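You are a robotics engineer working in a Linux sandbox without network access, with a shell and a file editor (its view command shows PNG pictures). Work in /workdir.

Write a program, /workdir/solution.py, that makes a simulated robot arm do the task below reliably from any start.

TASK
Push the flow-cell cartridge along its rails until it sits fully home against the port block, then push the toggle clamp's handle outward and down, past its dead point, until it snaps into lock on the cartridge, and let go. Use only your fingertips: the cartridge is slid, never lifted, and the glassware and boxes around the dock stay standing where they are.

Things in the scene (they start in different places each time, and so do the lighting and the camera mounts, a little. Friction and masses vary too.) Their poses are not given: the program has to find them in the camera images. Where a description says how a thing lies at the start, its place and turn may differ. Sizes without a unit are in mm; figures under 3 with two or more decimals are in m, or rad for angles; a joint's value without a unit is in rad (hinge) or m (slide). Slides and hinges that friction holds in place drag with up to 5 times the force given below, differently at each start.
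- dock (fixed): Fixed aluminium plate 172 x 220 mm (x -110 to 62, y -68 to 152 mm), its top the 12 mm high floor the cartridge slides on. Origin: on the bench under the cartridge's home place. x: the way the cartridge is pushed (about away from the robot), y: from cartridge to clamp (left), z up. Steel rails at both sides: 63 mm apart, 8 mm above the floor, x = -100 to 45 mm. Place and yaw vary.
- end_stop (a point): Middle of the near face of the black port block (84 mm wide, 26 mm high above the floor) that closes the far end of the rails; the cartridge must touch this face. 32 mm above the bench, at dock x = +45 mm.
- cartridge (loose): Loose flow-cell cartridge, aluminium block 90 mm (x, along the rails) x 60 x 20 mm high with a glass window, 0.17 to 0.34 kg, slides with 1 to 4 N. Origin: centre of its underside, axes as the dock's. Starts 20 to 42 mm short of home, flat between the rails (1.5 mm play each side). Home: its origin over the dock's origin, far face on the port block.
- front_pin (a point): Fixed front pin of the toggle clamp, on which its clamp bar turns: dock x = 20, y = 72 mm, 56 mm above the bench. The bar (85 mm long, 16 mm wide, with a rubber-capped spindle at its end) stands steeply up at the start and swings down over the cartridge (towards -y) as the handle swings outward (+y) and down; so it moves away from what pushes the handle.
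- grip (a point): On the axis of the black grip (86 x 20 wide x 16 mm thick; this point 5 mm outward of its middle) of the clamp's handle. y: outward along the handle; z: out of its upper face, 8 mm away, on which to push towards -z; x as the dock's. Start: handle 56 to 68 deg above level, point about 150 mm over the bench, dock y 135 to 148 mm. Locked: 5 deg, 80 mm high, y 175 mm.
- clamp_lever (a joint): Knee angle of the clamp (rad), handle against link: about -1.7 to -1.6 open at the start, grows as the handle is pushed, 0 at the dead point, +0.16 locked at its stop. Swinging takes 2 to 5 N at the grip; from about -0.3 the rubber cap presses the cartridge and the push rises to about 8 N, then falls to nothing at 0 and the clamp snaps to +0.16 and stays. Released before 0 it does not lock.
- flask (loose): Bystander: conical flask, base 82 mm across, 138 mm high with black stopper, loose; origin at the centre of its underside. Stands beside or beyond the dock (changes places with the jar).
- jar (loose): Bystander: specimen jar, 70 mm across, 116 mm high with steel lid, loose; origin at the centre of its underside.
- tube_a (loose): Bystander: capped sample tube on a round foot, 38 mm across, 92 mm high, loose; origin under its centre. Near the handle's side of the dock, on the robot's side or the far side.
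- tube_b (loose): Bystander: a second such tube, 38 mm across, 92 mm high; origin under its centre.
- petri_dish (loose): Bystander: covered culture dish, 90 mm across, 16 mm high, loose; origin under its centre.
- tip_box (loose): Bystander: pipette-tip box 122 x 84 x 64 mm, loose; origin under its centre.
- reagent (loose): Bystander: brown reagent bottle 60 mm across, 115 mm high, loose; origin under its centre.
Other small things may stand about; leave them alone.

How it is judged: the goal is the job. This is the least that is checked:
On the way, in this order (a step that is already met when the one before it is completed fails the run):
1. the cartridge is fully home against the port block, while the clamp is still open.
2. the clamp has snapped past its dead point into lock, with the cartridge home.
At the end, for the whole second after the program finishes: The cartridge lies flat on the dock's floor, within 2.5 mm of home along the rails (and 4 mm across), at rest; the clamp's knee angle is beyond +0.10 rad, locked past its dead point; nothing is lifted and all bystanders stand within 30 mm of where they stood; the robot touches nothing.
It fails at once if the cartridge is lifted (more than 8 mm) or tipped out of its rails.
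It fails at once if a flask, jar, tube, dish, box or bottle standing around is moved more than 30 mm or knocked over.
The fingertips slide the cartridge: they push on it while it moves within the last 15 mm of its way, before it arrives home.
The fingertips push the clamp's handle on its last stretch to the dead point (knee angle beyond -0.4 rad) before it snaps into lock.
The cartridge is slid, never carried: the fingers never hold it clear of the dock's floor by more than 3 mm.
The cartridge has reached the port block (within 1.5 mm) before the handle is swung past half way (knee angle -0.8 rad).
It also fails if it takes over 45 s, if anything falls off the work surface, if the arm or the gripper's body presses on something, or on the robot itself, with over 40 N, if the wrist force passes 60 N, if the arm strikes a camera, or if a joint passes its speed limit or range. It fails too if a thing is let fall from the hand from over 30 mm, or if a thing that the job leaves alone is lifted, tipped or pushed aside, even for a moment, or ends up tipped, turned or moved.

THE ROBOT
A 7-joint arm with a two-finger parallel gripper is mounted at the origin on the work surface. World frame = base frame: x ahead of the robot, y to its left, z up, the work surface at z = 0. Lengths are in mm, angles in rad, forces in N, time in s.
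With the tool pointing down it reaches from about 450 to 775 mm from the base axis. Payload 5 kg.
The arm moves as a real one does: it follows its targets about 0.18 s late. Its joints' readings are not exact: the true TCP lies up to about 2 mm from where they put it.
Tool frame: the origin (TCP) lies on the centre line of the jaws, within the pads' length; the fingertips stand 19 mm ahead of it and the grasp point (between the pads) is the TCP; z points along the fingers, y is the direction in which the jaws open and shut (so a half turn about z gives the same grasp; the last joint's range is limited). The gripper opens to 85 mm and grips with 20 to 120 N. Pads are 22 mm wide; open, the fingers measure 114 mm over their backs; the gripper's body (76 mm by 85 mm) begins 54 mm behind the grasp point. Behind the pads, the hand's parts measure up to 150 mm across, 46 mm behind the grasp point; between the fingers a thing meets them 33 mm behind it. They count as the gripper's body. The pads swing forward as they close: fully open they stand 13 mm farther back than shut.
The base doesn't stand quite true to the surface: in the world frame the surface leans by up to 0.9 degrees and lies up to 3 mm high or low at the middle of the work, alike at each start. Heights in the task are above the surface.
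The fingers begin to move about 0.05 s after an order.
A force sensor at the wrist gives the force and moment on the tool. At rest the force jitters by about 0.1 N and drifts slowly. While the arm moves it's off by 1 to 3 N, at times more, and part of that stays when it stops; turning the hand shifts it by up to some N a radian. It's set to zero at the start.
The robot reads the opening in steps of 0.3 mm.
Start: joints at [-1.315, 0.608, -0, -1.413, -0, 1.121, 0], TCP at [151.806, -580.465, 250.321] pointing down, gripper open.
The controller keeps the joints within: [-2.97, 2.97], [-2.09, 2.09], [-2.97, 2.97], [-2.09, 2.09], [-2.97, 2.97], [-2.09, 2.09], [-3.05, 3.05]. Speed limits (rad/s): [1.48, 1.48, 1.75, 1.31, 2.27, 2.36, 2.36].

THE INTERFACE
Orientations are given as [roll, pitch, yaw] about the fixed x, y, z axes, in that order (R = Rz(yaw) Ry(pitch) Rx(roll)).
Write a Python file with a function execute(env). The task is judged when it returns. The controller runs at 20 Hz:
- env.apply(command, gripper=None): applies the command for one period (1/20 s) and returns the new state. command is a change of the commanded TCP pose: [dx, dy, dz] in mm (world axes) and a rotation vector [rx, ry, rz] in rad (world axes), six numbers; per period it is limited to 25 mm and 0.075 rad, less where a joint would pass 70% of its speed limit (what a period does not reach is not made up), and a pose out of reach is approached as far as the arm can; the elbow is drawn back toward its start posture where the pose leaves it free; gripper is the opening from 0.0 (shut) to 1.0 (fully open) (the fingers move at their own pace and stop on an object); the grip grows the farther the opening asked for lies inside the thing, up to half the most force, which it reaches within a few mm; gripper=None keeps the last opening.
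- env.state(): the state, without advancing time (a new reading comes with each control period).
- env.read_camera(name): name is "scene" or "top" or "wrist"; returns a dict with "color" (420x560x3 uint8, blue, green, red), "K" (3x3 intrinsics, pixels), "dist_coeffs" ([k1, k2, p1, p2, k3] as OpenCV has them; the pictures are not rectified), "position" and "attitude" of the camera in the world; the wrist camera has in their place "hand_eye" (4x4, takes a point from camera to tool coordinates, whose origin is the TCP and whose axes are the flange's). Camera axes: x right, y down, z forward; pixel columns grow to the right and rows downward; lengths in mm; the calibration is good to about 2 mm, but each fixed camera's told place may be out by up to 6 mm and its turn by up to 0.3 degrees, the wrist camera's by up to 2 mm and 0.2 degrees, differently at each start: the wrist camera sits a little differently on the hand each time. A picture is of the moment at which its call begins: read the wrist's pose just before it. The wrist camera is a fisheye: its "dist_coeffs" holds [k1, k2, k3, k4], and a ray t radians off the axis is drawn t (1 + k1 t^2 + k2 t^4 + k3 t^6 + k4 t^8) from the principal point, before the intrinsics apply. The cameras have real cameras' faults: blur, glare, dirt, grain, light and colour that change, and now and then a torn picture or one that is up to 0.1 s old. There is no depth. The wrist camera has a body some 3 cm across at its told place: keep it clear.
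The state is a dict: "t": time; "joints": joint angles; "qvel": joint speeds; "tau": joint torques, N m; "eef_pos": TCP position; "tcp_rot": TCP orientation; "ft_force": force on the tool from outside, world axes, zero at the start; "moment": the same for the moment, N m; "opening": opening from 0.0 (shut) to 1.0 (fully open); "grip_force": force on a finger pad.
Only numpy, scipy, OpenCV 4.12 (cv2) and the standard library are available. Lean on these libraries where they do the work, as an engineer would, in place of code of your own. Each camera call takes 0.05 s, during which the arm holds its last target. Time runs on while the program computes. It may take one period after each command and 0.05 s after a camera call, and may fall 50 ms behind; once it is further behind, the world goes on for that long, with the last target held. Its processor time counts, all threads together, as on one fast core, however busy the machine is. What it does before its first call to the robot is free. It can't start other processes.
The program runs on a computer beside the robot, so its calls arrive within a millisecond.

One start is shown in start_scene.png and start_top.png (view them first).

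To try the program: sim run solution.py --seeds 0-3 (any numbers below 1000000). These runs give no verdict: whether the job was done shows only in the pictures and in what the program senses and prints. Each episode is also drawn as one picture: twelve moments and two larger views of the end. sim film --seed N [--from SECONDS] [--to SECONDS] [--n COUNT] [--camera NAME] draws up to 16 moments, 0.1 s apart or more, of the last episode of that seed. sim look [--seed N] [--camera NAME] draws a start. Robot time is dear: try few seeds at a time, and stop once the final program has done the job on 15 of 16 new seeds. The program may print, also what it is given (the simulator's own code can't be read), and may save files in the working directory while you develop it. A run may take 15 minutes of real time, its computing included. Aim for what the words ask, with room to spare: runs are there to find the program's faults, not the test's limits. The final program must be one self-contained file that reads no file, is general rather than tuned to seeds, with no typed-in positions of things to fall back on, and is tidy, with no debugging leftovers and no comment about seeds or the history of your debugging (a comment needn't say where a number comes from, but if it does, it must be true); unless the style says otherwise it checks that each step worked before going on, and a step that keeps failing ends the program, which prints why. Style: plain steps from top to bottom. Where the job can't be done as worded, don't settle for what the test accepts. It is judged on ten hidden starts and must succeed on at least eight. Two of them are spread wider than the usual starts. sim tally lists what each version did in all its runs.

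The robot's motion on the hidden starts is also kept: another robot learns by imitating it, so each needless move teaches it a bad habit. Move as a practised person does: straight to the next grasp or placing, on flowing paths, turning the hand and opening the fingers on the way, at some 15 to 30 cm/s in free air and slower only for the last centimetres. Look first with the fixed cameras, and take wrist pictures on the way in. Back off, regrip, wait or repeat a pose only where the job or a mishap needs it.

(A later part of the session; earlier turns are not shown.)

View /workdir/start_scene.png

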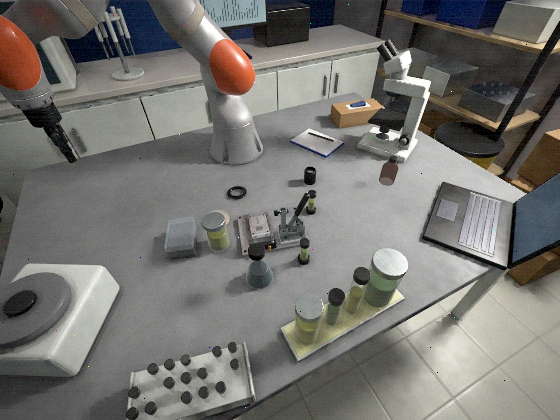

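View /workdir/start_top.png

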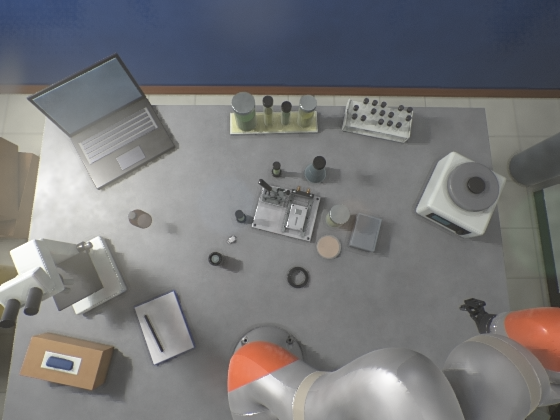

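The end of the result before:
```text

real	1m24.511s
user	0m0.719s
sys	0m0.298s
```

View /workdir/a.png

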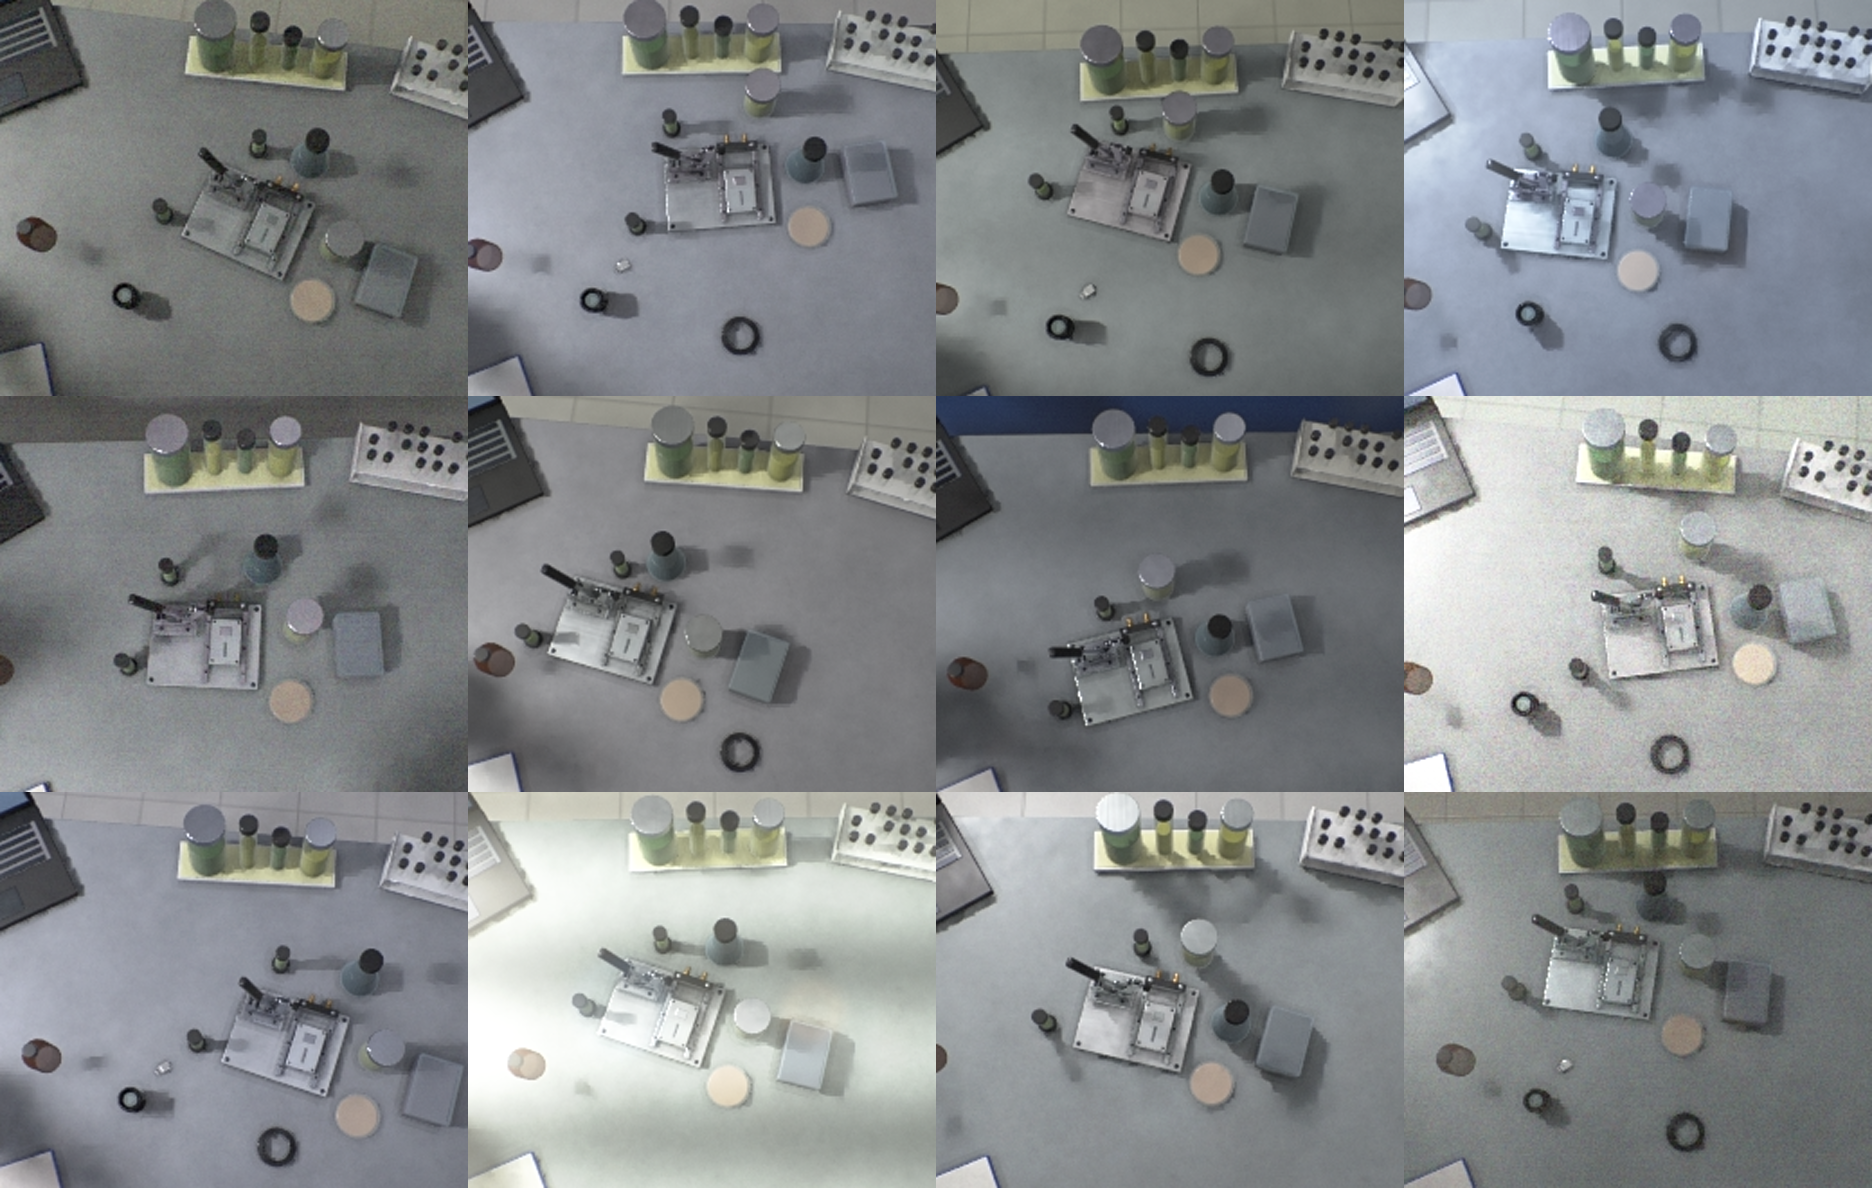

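```bash
cd /workdir; cat > g.py <<'E'
import pickle,cv2,numpy as np
from scipy.spatial.transform import Rotation as Ro
def rpy(a): return Ro.from_euler('xyz',a).as_matrix()
def back(c,uv,z):
    n=cv2.undistortPoints(np.array(uv,float).reshape(-1,1,2),c['K'],c['dist_coeffs']).reshape(-1,2)
    r=np.c_[n,np.ones(len(n))]@rpy(c['attitude']).T
    return c['position']+r*((z-c['position'][2])/r[:,2])[:,None]
if __name__=='__main__':
    d=pickle.load(open('data/s0.pkl','rb'))
    p=back(d['top'][0],(np.array([(296,323),(504,399),(557,247)])+.5)/4-.5+[200,130],12);print(p)
    print(np.linalg.norm(p[0]-p[1]),np.linalg.norm(p[2]-p[1]),np.arctan2(*(p[2]-p[1])[1::-1]),np.arctan2(*(p[0]-p[1])[1::-1])-np.pi/2)
    p=back(d['scene'][0],(np.array([(1052-800,331),(1308-800,466)])+.5)/4-.5+[170,150],12);print(p)
E
python3 g.py
```

```text
[[ 550.41620725   -4.70173029   12.        ]
 [ 483.71382153 -194.71066802   12.        ]
 [ 627.45056221 -244.61698451   12.        ]]
201.3767729368714 152.15416867213963 -0.33418392564088945 -0.337608744844623
[[ 476.88911937 -194.61475206   12.        ]
 [ 688.74367262  -55.85671679   12.        ]]
```

```bash
cd /workdir; cat > probe1.py <<'E'
import numpy as np, pickle
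from scipy.spatial.transform import Rotation as Ro
def execute(env):
    s=env.state(); cp=s['eef_pos'].copy(); cR=Ro.from_euler('xyz',s['tcp_rot'])
    O=np.array([595.,-172.,0]); D=Ro.from_euler('z',-0.336); log=[]; pics=[]
    def step(p,R,g=None):
        nonlocal cp,cR
        s=env.apply(np.r_[p-cp,(R*cR.inv()).as_rotvec()],g); cp,cR=p,R; log.append((s,p.copy())); return s
    def go(p,tilt=(0,0,0),T=1.5,g=None):
        p=O+D.apply(p); R=D*Ro.from_euler('xyz',tilt)*Ro.from_euler('x',np.pi); p0,R0=cp,cR; n=int(T*20)
        for i in range(1,n+1):
            u=i/n;u=u*u*(3-2*u); step(p0+(p-p0)*u,Ro.from_rotvec((R*R0.inv()).as_rotvec()*u)*R0,g)
    def snap():
        for _ in range(7): step(cp,cR)
        s=env.state(); pics.append((s,env.read_camera('wrist')))
    go([-110,-100,230],T=2.5,g=0);snap()
    go([-60,60,220],T=1);snap()
    go([-100,110,170],(0,-0.5,0),T=1.2);snap()
    go([-130,110,90],(0,-0.7,0),T=1.2);snap()
    go([-110,0,130],T=1.5);snap()
    go([-110,0,80],T=.7);snap()
    go([-110,0,42],T=.7);snap()
    f0=env.state()['ft_force']
    for i in range(200):
        x=D.inv().apply(cp-O)[0]
        s=step(cp+D.apply([1.2 if x<-68 else .4,0,0]),cR)
        f=D.inv().apply(s['ft_force']-f0)
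        print(round(s['t'],2),D.inv().apply(cp-O).round(1),D.inv().apply(s['eef_pos']-O).round(1),f.round(1))
        if f[0]<-12: break
    for i in range(6):
        s=step(cp-D.apply([.5,0,0]),cR);print(round(s['t'],2),D.inv().apply(cp-O).round(1),D.inv().apply(s['eef_pos']-O).round(1),D.inv().apply(s['ft_force']-f0).round(1))
    snap()
    go([-70,0,130],T=1);snap()
    pickle.dump((log,pics),open('/workdir/data/p1.pkl','wb'))
E
sim run probe1.py --seeds 0; python3 -c "
import pickle,cv2,numpy as np
l,p=pickle.load(open('data/p1.pkl','rb'))
im=[cv2.resize(c['color'][40:320,120:440],None,fx=2,fy=2,interpolation=cv2.INTER_CUBIC) for s,c in p]
cv2.imwrite('a.png',np.vstack([np.hstack(im[i:i+3]) for i in (0,3,6)]))"
```

View /workdir/a.png

```text
seed 0: stopped at 11.22 s: the force at the wrist passed 60 N (11.22 s)
  peaks (forces smoothed over 0.04 s; joint_speed as a share of its limit): {'wrist_N': 68.08, 'joint_speed': 0.7}
seed 0 drawn, picture: /workdir/pics/film_2_0.png
1 run
Traceback (most recent call last):
  File "<string>", line 3, in <module>
    l,p=pickle.load(open('data/p1.pkl','rb'))
                    ~~~~^^^^^^^^^^^^^^^^^^^^
FileNotFoundError: [Errno 2] No such file or directory: 'data/p1.pkl'
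```

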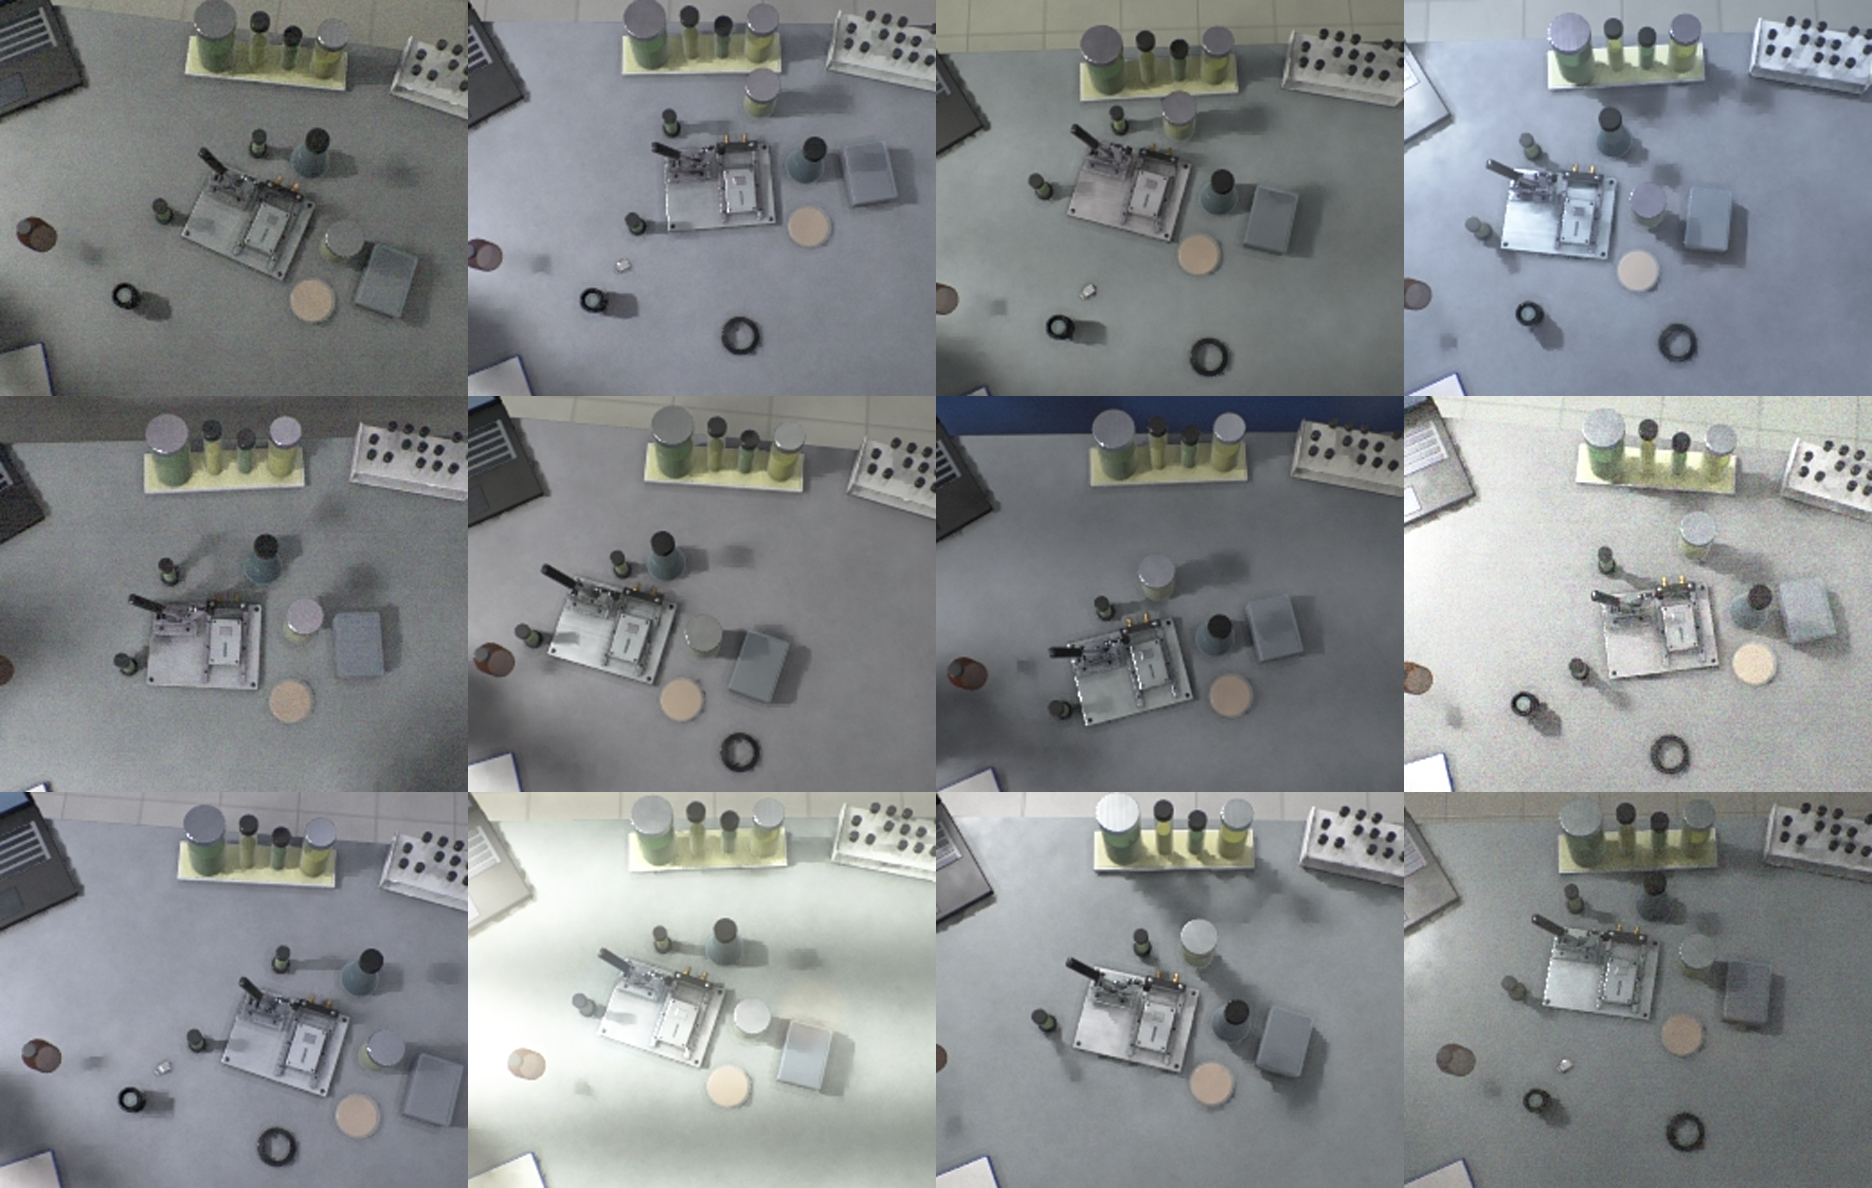

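View /workdir/pics/film_2_0.png

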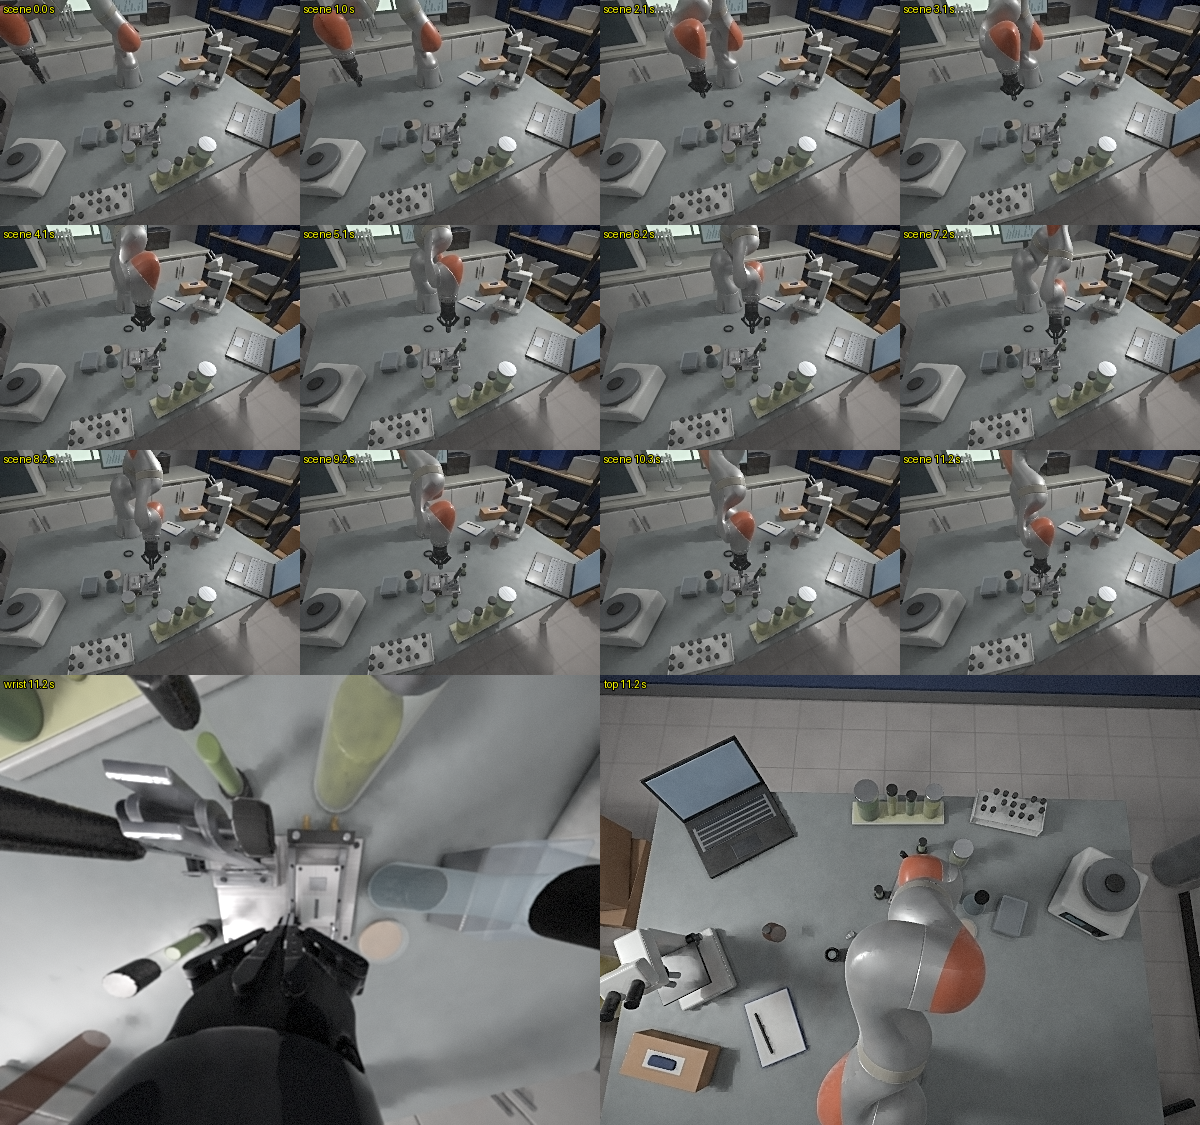

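```bash
cd /workdir; cat > probe1.py <<'E'
import numpy as np, pickle
from scipy.spatial.transform import Rotation as Ro
def execute(env):
    s=env.state(); cp=s['eef_pos'].copy(); cR=Ro.from_euler('xyz',s['tcp_rot'])
    O=np.array([595.,-172.,0]); D=Ro.from_euler('z',-0.336); log=[]; pics=[]
    def save(): pickle.dump((log,pics),open('/workdir/data/p1.pkl','wb'))
    def step(p,R,g=None):
        nonlocal cp,cR
        s=env.apply(np.r_[p-cp,(R*cR.inv()).as_rotvec()],g); cp,cR=p,R; log.append((s,p.copy()))
        if np.linalg.norm(s['ft_force'])>35: save(); raise SystemExit
        return s
    def go(p,tilt=(0,0,0),T=1.5,g=None):
        p=O+D.apply(p); R=D*Ro.from_euler('xyz',tilt)*Ro.from_euler('x',np.pi); p0,R0=cp,cR; n=int(T*20)
        a=np.array([np.hypot(*p0[:2]),np.arctan2(p0[1],p0[0]),p0[2]]);b=np.array([np.hypot(*p[:2]),np.arctan2(p[1],p[0]),p[2]])
        for i in range(1,n+1):
            u=i/n;u=u*u*(3-2*u); c=a+(b-a)*u
            step(np.array([c[0]*np.cos(c[1]),c[0]*np.sin(c[1]),c[2]]),Ro.from_rotvec((R*R0.inv()).as_rotvec()*u)*R0,g)
    def snap(sync=True):
        nonlocal cp,cR
        for _ in range(10): step(cp,cR)
        s=env.state(); pics.append((s,env.read_camera('wrist')))
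        print('err',(s['eef_pos']-cp).round(2),s['joints'].round(2),s['ft_force'].round(1))
        if sync: cp=s['eef_pos'].copy(); cR=Ro.from_euler('xyz',s['tcp_rot'])
    go([-110,-100,230],T=2.5,g=0);snap()
    go([-60,60,220],T=1.2);snap()
    go([-100,110,170],(0,-0.4,0),T=1.8);snap()
    go([-110,110,90],(0,-0.5,0),T=1.2);snap()
    go([-110,0,130],T=2);snap()
    go([-110,0,80],T=.7);snap()
    go([-110,0,42],T=.7);snap()
    f0=env.state()['ft_force']
    for i in range(200):
        x=D.inv().apply(cp-O)[0]
        s=step(cp+D.apply([1.2 if x<-68 else .4,0,0]),cR)
        f=D.inv().apply(s['ft_force']-f0)
        print(round(s['t'],2),D.inv().apply(cp-O).round(1),D.inv().apply(s['eef_pos']-O).round(1),f.round(1))
        if f[0]<-12: break
    for i in range(8):
        s=step(cp-D.apply([.7,0,0]),cR);print(round(s['t'],2),D.inv().apply(cp-O).round(1),D.inv().apply(s['eef_pos']-O).round(1),D.inv().apply(s['ft_force']-f0).round(1))
    snap()
    go([-70,0,130],T=1);snap()
    save()
E
sim run probe1.py --seeds 0; python3 -c "
import pickle,cv2,numpy as np
l,p=pickle.load(open('data/p1.pkl','rb'))
im=[cv2.resize(c['color'][40:320,120:440],None,fx=2,fy=2,interpolation=cv2.INTER_CUBIC) for s,c in p]
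cv2.imwrite('b.png',np.vstack([np.hstack(im[i:i+3]) for i in (0,3,6)]))"
```

View /workdir/b.png

```text
seed 0: ran (21.45 s)
  peaks (forces smoothed over 0.04 s; joint_speed as a share of its limit): {'wrist_N': 22.08, 'joint_speed': 0.48}
  printed:
    err [-0.02 -0.05 -0.01] [-0.62  0.46  0.19 -1.72 -0.1   0.97 -0.05] [-1.  -0.6 -0.2]
    err [-0.01 -0.02  0.01] [-0.26  0.58  0.13 -1.56 -0.08  1.01  0.23] [-1.3 -0.5  0.3]
    err [0.04 0.06 0.01] [ 0.1   0.45 -0.12 -2.01 -0.26  0.31  0.57] [-1.3  0.2 -0.5]
    err [ 7.85  0.23 -0.18] [ 0.33  0.65 -0.35 -2.09 -0.28 -0.03  0.71] [-0.9 -0.1 -0.6]
    err [ 0.03  0.01 -0.05] [-0.38  0.61  0.14 -1.79 -0.12  0.75  0.16] [-1.5 -0.3 -0.3]
    err [-0.02 -0.02  0.07] [-0.34  0.7   0.09 -1.8  -0.09  0.64  0.14] [-0.8  0.   0.2]
    err [ 0.    0.01 -0.02] [-0.31  0.78  0.05 -1.8  -0.07  0.57  0.12] [-1.  -0.3  0.1]
    14.0 [-108.8    0.    42. ] [-110.    0.   42.] [0.1 0.1 0. ]
    14.05 [-107.6    0.    42. ] [-109.8    0.    41.9] [-0.4  0.2 -0.1]
    14.1 [-106.4    0.    42. ] [-109.3    0.    41.9] [-0.4  0.1  0.5]
    14.15 [-105.2    0.    42. ] [-108.6    0.    41.9] [-0.5  0.6 -0.1]
    14.2 [-104.    0.   42.] [-107.7    0.    41.9] [-0.1  0.1 -0. ]
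    14.25 [-102.8    0.    42. ] [-106.7    0.    41.9] [-0.  0. -0.]
    14.3 [-101.6    0.    42. ] [-105.6    0.    41.9] [-0.2  0.2 -0. ]
    14.35 [-100.4    0.    42. ] [-104.4    0.    41.9] [ 0.1  0.1 -0.2]
    14.4 [-99.2   0.   42. ] [-103.3    0.    41.9] [ 0.5 -0.6 -0.2]
    14.45 [-98.   0.  42.] [-102.1    0.    41.9] [-0.1 -0.1 -0.3]
    14.5 [-96.8   0.   42. ] [-100.9   -0.    41.9] [-0.1  0.4  0.3]
    14.55 [-95.6   0.   42. ] [-99.7   0.   41.9] [-0.1 -0.1 -0.2]
    14.6 [-94.4   0.   42. ] [-98.5  -0.   41.9] [-0.1  0.1 -0.2]
    14.65 [-93.2   0.   42. ] [-97.3   0.   41.9] [-0.  -0.2 -0.4]
    14.7 [-92.   0.  42.] [-96.1   0.   41.9] [-0.   0.1 -0.5]
    14.75 [-90.8   0.   42. ] [-94.9   0.   41.9] [-0.1 -0.2 -0.2]
    14.8 [-89.6   0.   42. ] [-93.7  -0.   41.9] [ 0.  -0.1  0.2]
    14.85 [-88.4   0.   42. ] [-92.5   0.   41.9] [-0.2 -0.2 -0.4]
    14.9 [-87.2   0.   42. ] [-91.3  -0.   41.9] [-0.1 -0.4 -0.3]
    14.95 [-86.   0.  42.] [-90.1  -0.   41.9] [-0.2 -0.1 -0.4]
    15.0 [-84.8   0.   42. ] [-88.9   0.   41.9] [-0.4 -0.2 -0.4]
    15.05 [-83.6   0.   42. ] [-87.7  -0.   41.9] [-0.2 -0.5  0.4]
    15.1 [-82.4   0.   42. ] [-86.5  -0.   41.9] [-0.4  0.4  0.4]
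    15.15 [-81.2   0.   42. ] [-85.3   0.   41.9] [-0.9 -0.1 -0.2]
    15.2 [-80.   0.  42.] [-84.1   0.   41.9] [ 0.  -0.4  0.1]
    15.25 [-78.8   0.   42. ] [-82.9   0.   41.9] [ 0.   0.3 -0. ]
    15.3 [-77.6   0.   42. ] [-81.7   0.   41.9] [ 0.  -0.3 -0.3]
    15.35 [-76.4   0.   42. ] [-80.5   0.   41.9] [ 0.2 -0.3 -0.6]
    15.4 [-75.2   0.   42. ] [-79.3   0.   41.9] [-0.1 -0.2 -0.1]
    15.45 [-74.   0.  42.] [-78.2   0.   41.9] [-0.2  0.4  0.1]
    15.5 [-72.8   0.   42. ] [-77.   -0.   41.9] [-0.6 -0.3  0.3]
    15.55 [-71.6   0.   42. ] [-75.8  -0.   41.9] [-0.6 -0.8 -0.4]
    15.6 [-70.4   0.   42. ] [-74.6  -0.   41.9] [-0.  -0.4  0.2]
    15.65 [-69.2   0.   42. ] [-73.4   0.   41.9] [ 0.4 -0.2 -0.4]
    15.7 [-68.   0.  42.] [-72.2  -0.   41.9] [-0.4  0.4  0.3]
    15.75 [-67.6   0.   42. ] [-71.   -0.   41.9] [0.1 0.1 0. ]
    15.8 [-67.2   0.   42. ] [-69.9   0.   41.9] [-0.6  0.4 -0.3]
    15.85 [-66.8   0.   42. ] [-69.    0.   41.9] [-0.8 -0.   0.1]
    15.9 [-66.4   0.   42. ] [-68.3  -0.   41.9] [-0.7  0.2 -0.2]
    15.95 [-66.   0.  42.] [-67.7  -0.   41.9] [-0.8  0.5 -0.1]
    16.0 [-65.6   0.   42. ] [-67.2  -0.   41.9] [-0.8  0.3  0.2]
    16.05 [-65.2   0.   42. ] [-66.7   0.   41.9] [-0.7 -0.1 -0. ]
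    16.1 [-64.8   0.   42. ] [-66.3   0.   41.9] [-0.5  0.3  0.1]
    16.15 [-64.4   0.   42. ] [-65.9  -0.   41.9] [-0.7  0.1 -0.3]
    16.2 [-64.   0.  42.] [-65.5  -0.   41.9] [-0.5 -0.1 -0.4]
    16.25 [-63.6   0.   42. ] [-65.    0.   41.9] [-0.5 -0.2  0.1]
    16.3 [-63.2   0.   42. ] [-64.6   0.   41.9] [-0.6 -0.2 -0.1]
    16.35 [-62.8   0.   42. ] [-64.2   0.   41.9] [-1.  -0.3  0.2]
    16.4 [-62.4   0.   42. ] [-63.8  -0.   41.9] [-1.2 -0.5  0.1]
    16.45 [-62.   0.  42.] [-63.4  -0.   41.9] [-0.8 -0.2 -0.2]
    16.5 [-61.6   0.   42. ] [-63.   -0.   41.9] [-0.5  0.3 -0.2]
    16.55 [-61.2   0.   42. ] [-62.6   0.   41.9] [-0.7  0.3 -0.1]
    16.6 [-60.8   0.   42. ] [-62.2   0.   41.9] [-0.6  0.  -0. ]
    16.65 [-60.4   0.   42. ] [-61.8  -0.   41.9] [-0.8  0.2 -0.2]
    16.7 [-60.   0.  42.] [-61.4  -0.   41.9] [-1.1  0.2 -0.3]
    16.75 [-59.6   0.   42. ] [-61.   -0.   41.9] [-1.   0.3 -0.2]
    16.8 [-59.2   0.   42. ] [-60.6  -0.   41.9] [-0.5  0.2 -0.4]
    16.85 [-58.8   0.   42. ] [-60.2  -0.   41.9] [-0.6  0.1 -0.1]
    16.9 [-58.4   0.   42. ] [-59.8   0.   41.9] [-0.   0.2 -0.1]
    16.95 [-58.   0.  42.] [-59.4  -0.   41.9] [-0.3 -0.4 -0.4]
    17.0 [-57.6   0.   42. ] [-59.   -0.   41.9] [-0.4 -0.4 -0.1]
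    17.05 [-57.2   0.   42. ] [-58.6  -0.   41.9] [-0.3 -0.2  0.2]
    17.1 [-56.8   0.   42. ] [-58.2   0.   41.9] [-0.3  0.3  0.3]
    17.15 [-56.4   0.   42. ] [-57.8  -0.   41.9] [-0.9 -0.1  0.2]
    17.2 [-56.   0.  42.] [-57.4  -0.   41.9] [-0.4 -0.2 -0.2]
    17.25 [-55.6   0.   42. ] [-57.   -0.   41.9] [-1.  -0.2 -0.1]
    17.3 [-55.2   0.   42. ] [-56.6   0.   41.9] [-0.8 -0.2 -0.3]
    17.35 [-54.8   0.   42. ] [-56.2   0.   41.9] [-0.5 -0.3 -0.4]
    17.4 [-54.4   0.   42. ] [-55.8   0.   41.9] [-0.7 -0.5 -0.2]
    17.45 [-54.   0.  42.] [-55.4   0.   41.9] [-0.7 -0.6 -0.5]
    17.5 [-53.6   0.   42. ] [-55.2   0.   41.9] [-4.4  0.1  1.5]
    17.55 [-53.2   0.   42. ] [-55.    0.1  41.9] [-7.   1.3  3.4]
    17.6 [-52.8   0.   42. ] [-54.8   0.1  41.8] [-10.1   1.7   5.2]
    17.65 [-52.4   0.   42. ] [-54.7   0.2  41.8] [-13.9   1.8   8.1]
    17.7 [-53.1   0.   42. ] [-54.6   0.2  41.8] [-17.7   1.9  11.4]
    17.75 [-53.8   0.   42. ] [-54.5   0.2  41.8] [-18.8   2.   12.8]
    17.8 [-54.5   0.   42. ] [-54.6   0.2  41.8] [-17.1   2.2  12.1]
    17.85 [-55.2   0.   42. ] [-54.6   0.2  41.8] [-13.5   2.2   8.8]
    17.9 [-55.9   0.   42. ] [-54.8   0.2  41.8] [-8.6  2.1  4.9]
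    17.95 [-56.6   0.   42. ] [-55.    0.2  41.9] [-3.7  1.8  1.9]
    18.0 [-57.3   0.   42. ] [-55.2   0.1  41.9] [-0.1  0.2 -0.1]
    18.05 [-58.   0.  42.] [-55.7   0.   41.9] [0.2 0.  0.2]
    err [ 0.03 -0.01 -0.05] [-0.28  0.85  0.01 -1.63 -0.01  0.66  0.07] [-0.9 -0.4  0. ]
    err [-0.01  0.   -0.06] [-0.28  0.67  0.01 -1.67 -0.01  0.8   0.07] [-1.1  0.   0. ]
seed 0 drawn, picture: /workdir/pics/film_3_0.png
1 run
```

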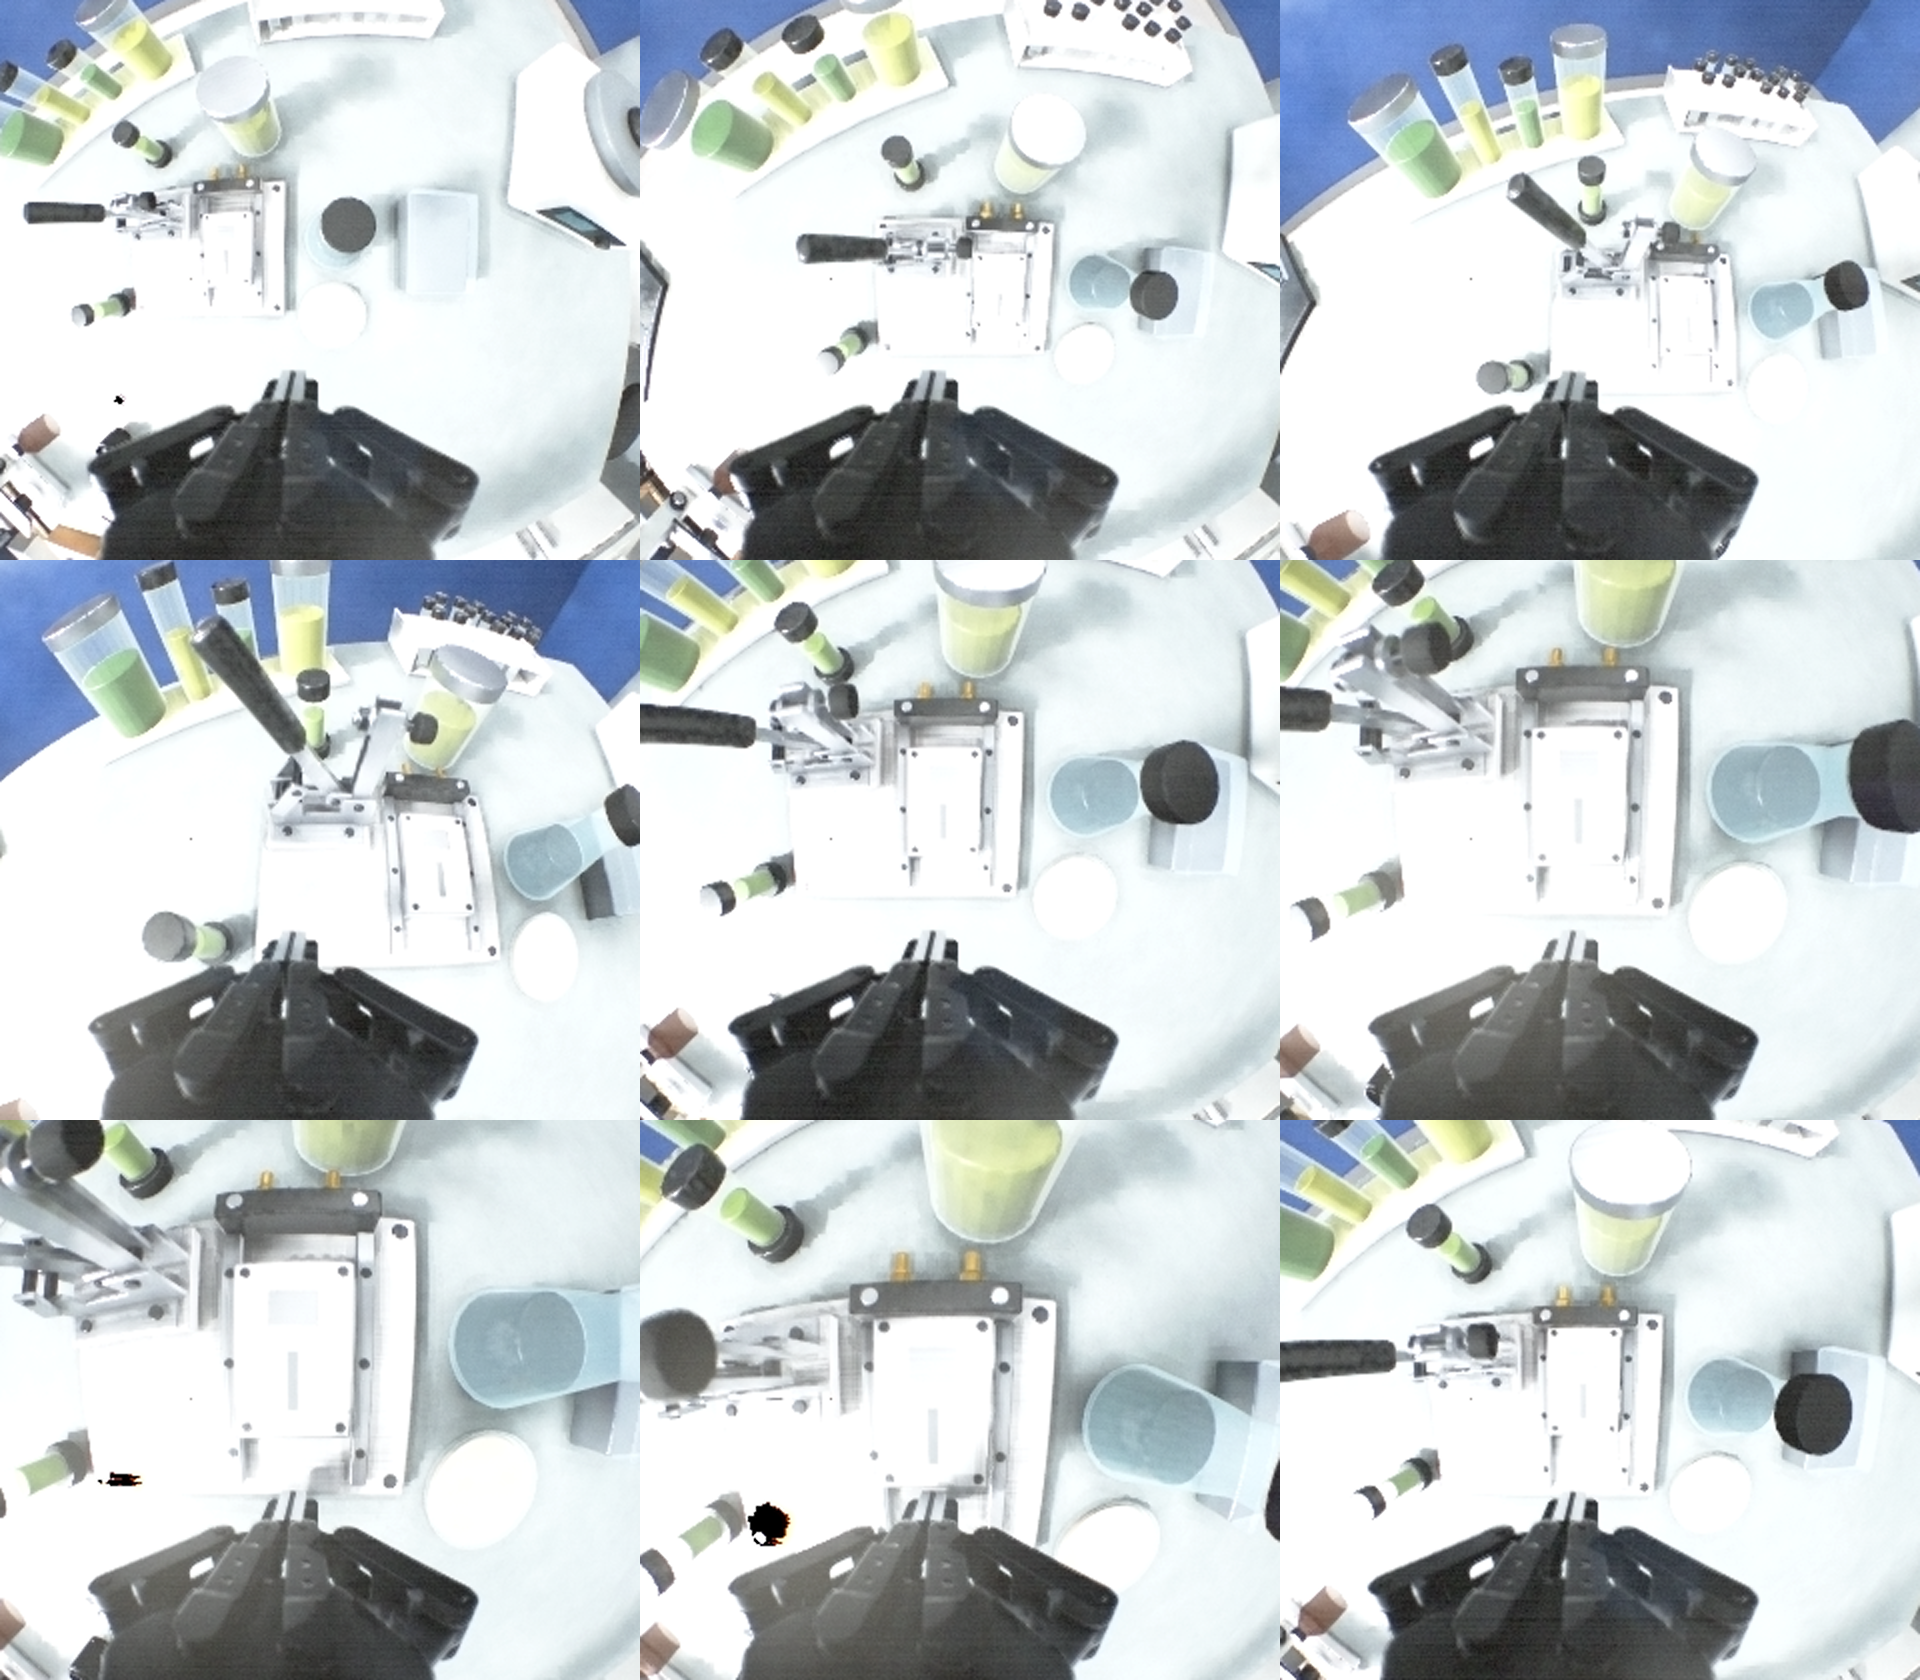

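```bash
cd /workdir; cat >> g.py <<'E'
def wpose(s,c):
    T=np.eye(4);T[:3,:3]=rpy(s['tcp_rot']);T[:3,3]=s['eef_pos'];T=T@c['hand_eye'];return T[:3,:3],T[:3,3]
def wproj(s,c,P):
    R,t=wpose(s,c);Q=(P-t)@R;r=np.hypot(Q[...,0],Q[...,1]);th=np.arctan2(r,Q[...,2]);k=c['dist_coeffs']
    d=th*(1+k[0]*th**2+k[1]*th**4)/np.maximum(r,1e-9);K=c['K']
    return np.stack([K[0,0]*d*Q[...,0]+K[0,2],K[1,1]*d*Q[...,1]+K[1,2]],-1)
E
cat > v1.py <<'E'
from g import *
l,p=pickle.load(open('data/p1.pkl','rb'))
O=np.array([595.,-172.,0]); D=rpy([0,0,-.336])
def grid(im,us,vs,S):
    for i,u in enumerate(us):
        if abs(u/20-round(u/20))<1e-6: cv2.line(im,(i,0),(i,im.shape[0]),(0,160,255),1) ; cv2.putText(im,'%d'%round(u),(i+2,12),0,.4,(0,0,255))
    for i,u in enumerate(vs):
        if abs(u/20-round(u/20))<1e-6: cv2.line(im,(0,i),(im.shape[1],i),(0,160,255),1) ; cv2.putText(im,'%d'%round(u),(2,i-2),0,.4,(0,0,255))
out=[]
for k in (2,3):
    ys=200-np.arange(800)/4; zs=200-np.arange(800)/4
    Y,Z=np.meshgrid(ys,zs);P=np.stack([Y*0+(18 if 1 else 20),Y,Z],-1)@D.T+O
    uv=wproj(*p[k],P).astype('f4');im=cv2.remap(p[k][1]['color'],uv,None,cv2.INTER_CUBIC);im=(255*(im/255)**1.8).astype('u1');grid(im,ys,zs,4);out.append(im)
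for k,z in ((1,12),(6,32)):
    ys=170-np.arange(800)/3; xs=110-np.arange(800)/3
    Y,X=np.meshgrid(ys,xs);P=np.stack([X,Y,Y*0+z],-1)@D.T+O
    uv=wproj(*p[k],P).astype('f4');im=cv2.remap(p[k][1]['color'],uv,None,cv2.INTER_CUBIC);im=(255*(im/255)**2.5).astype('u1');grid(im,ys,xs,4);out.append(im)
cv2.imwrite('a.png',np.vstack([np.hstack(out[:2]),np.hstack(out[2:])]))
E
python3 v1.py
```

View /workdir/a.png

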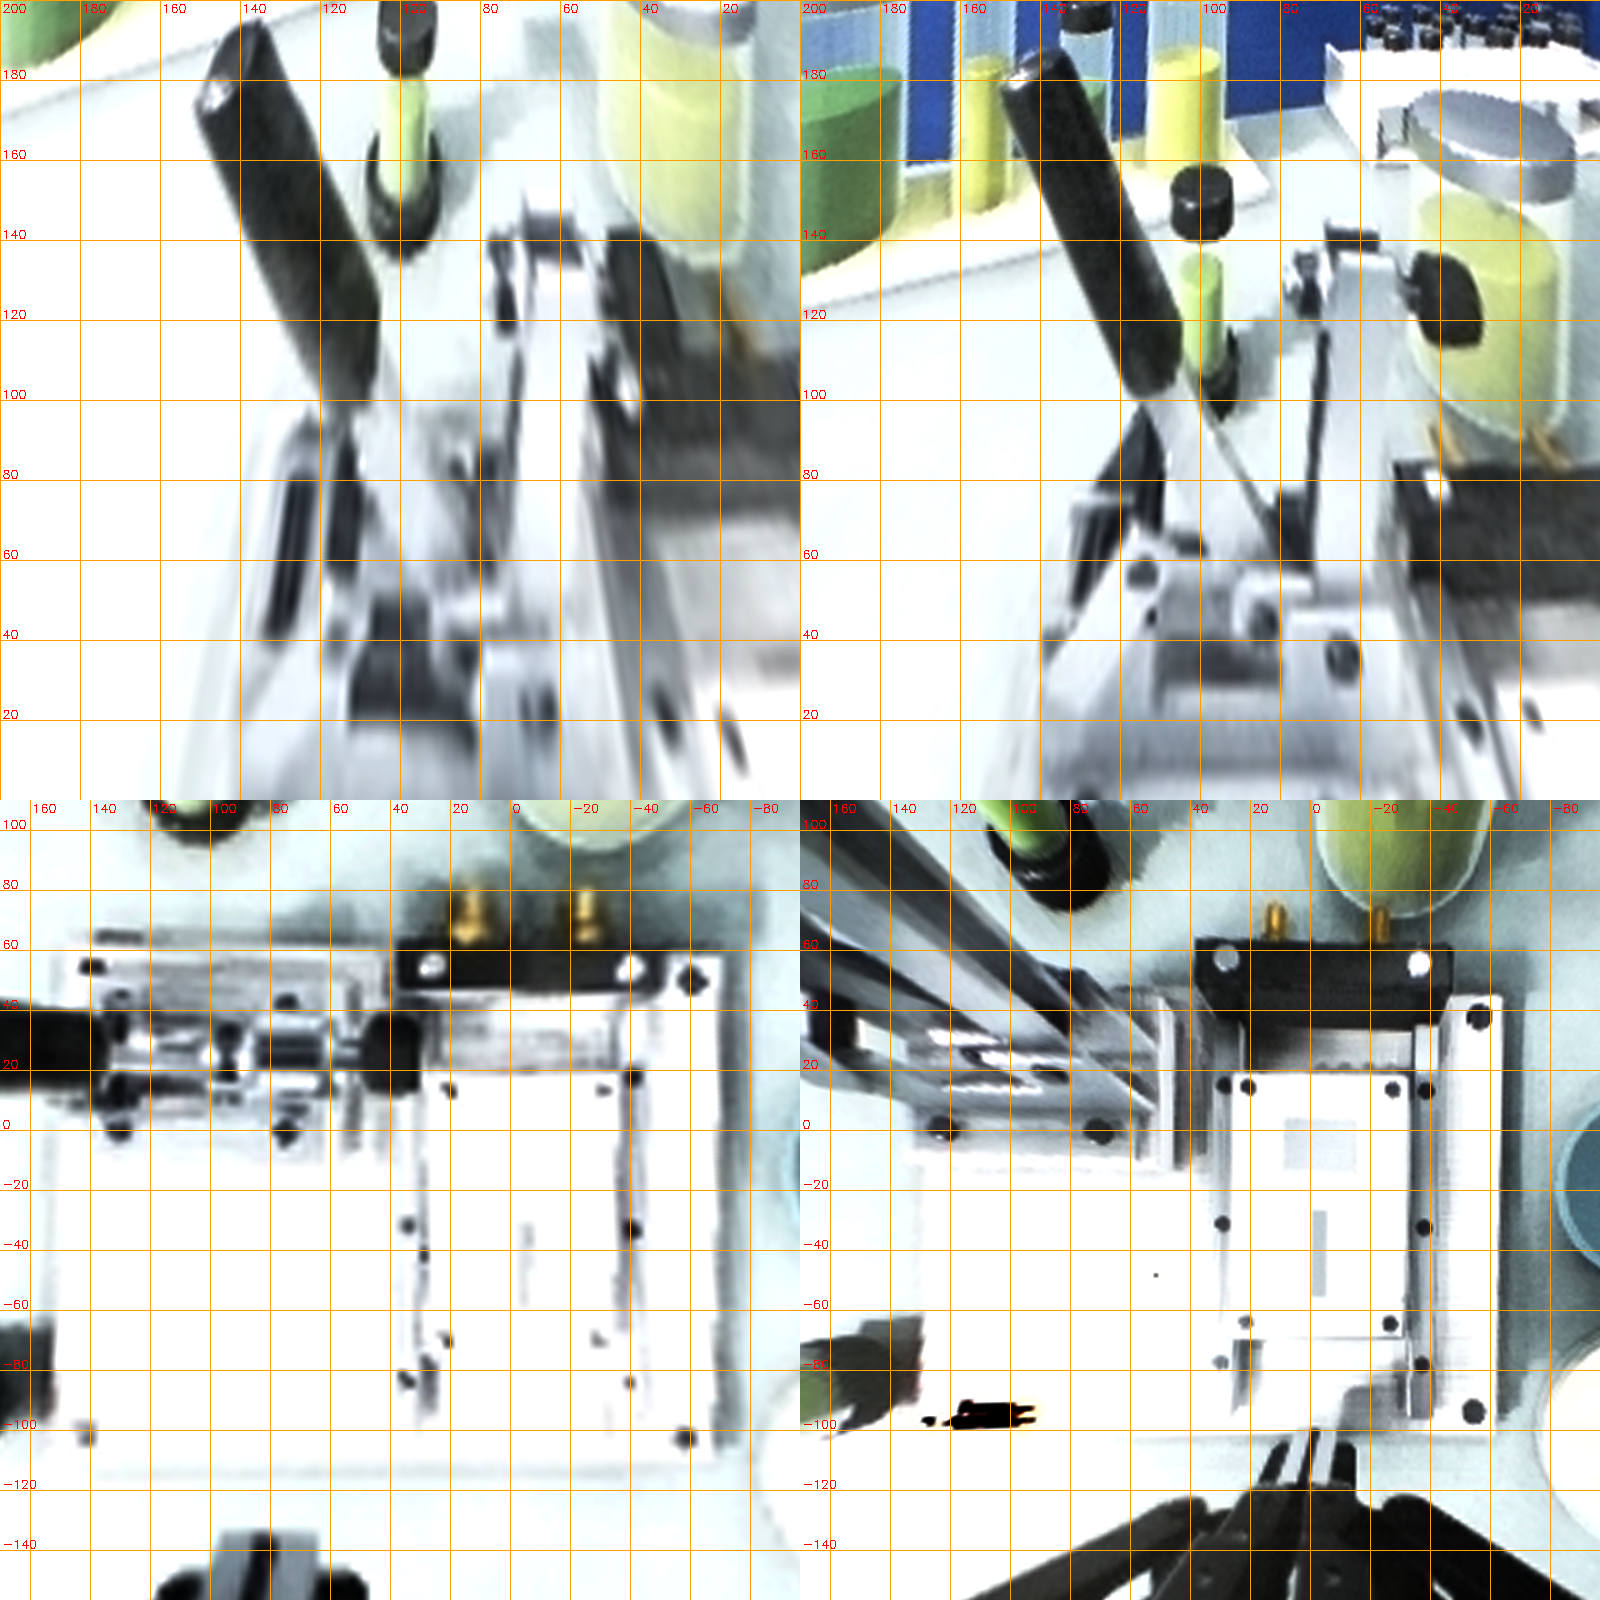

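```bash
cd /workdir; cat > tri.py <<'E'
from g import *
from scipy.optimize import least_squares
l,p=pickle.load(open('data/p1.pkl','rb'))
O=np.array([595.,-172.,0]); D=rpy([0,0,-.336])
L={'p0':(-102,-59,12),'p1':(50,-61,12),'p2':(-101,141,12),'p3':(54,139,12),'r0':(-82,-39,20),'r1':(-32,-39,20),'r2':(18,-40,20),'l0':(-82,34,20),'l1':(-31,34,20),'l2':(18,33,20),
'c0':(0,74,26),'c1':(0,130,26),'b0':(54,27,38),'b1':(54,-37,38),'k0':(14,21,32),'k1':(14,-27,32),'k2':(-64,22,32),'k3':(-64,-26,32)}
res={}
for n,x in L.items():
    x=np.array(x,float)
    for it in range(3):
        obs=[]
        for k,(s,c) in enumerate(p):
            if n[0]=='k' and k>6: continue
            g=c['color'].astype('f4').mean(2);uv=wproj(s,c,D@x+O)
            sc=np.linalg.norm(wproj(s,c,D@(x+[0,1,0])+O)-uv);sg=max(.8,sc*(2.6 if n[0] in 'pcb' else 1.8))
            r=cv2.GaussianBlur(g,(0,0),sg*2)-cv2.GaussianBlur(g,(0,0),sg)
            if n[0]=='b': r=-r
            w=cv2.getRectSubPix(r,(13,13),tuple(uv));w=cv2.resize(w,None,fx=9,fy=9,interpolation=cv2.INTER_CUBIC)
            yy,xx=(np.mgrid[:117,:117]-58)/9;w[np.hypot(xx,yy)>3.2]=-99;i=w.argmax()
            if w.flat[i]>4 and np.hypot(xx,yy).flat[i]<3: obs.append((k,uv+[xx.flat[i],yy.flat[i]]))
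        if len(obs)<2: break
        r=least_squares(lambda x:np.concatenate([wproj(*p[k],D@x+O)-u for k,u in obs]),x,loss='cauchy',f_scale=.5);x=r.x
    res[n]=x;print(n,x.round(1),len(obs),np.median(abs(r.fun)).round(2))
A=np.array([res[k][:2] for k in('p0','p1','p2','p3')]);B=np.array([(-100,-58),(52,-58),(-100,142),(52,142.)])
def tf(q,a): return (a-q[:2])@rpy([0,0,q[2]])[:2,:2]
q=least_squares(lambda q:(tf(q,A)-B).ravel(),np.zeros(3)).x;print(q)
for n in res: print(n,tf(q,res[n][:2]).round(1),res[n][2].round(1))
E
python3 tri.py
```

```text
p0 [-103.1  -60.1    8.4] 9 0.3
p1 [ 50.2 -61.9  10.3] 9 0.26
Traceback (most recent call last):
  File "/workdir/tri.py", line 23, in <module>
    res[n]=x;print(n,x.round(1),len(obs),np.median(abs(r.fun)).round(2))
                                                       ^^^^^
AttributeError: 'numpy.ndarray' object has no attribute 'fun'
```

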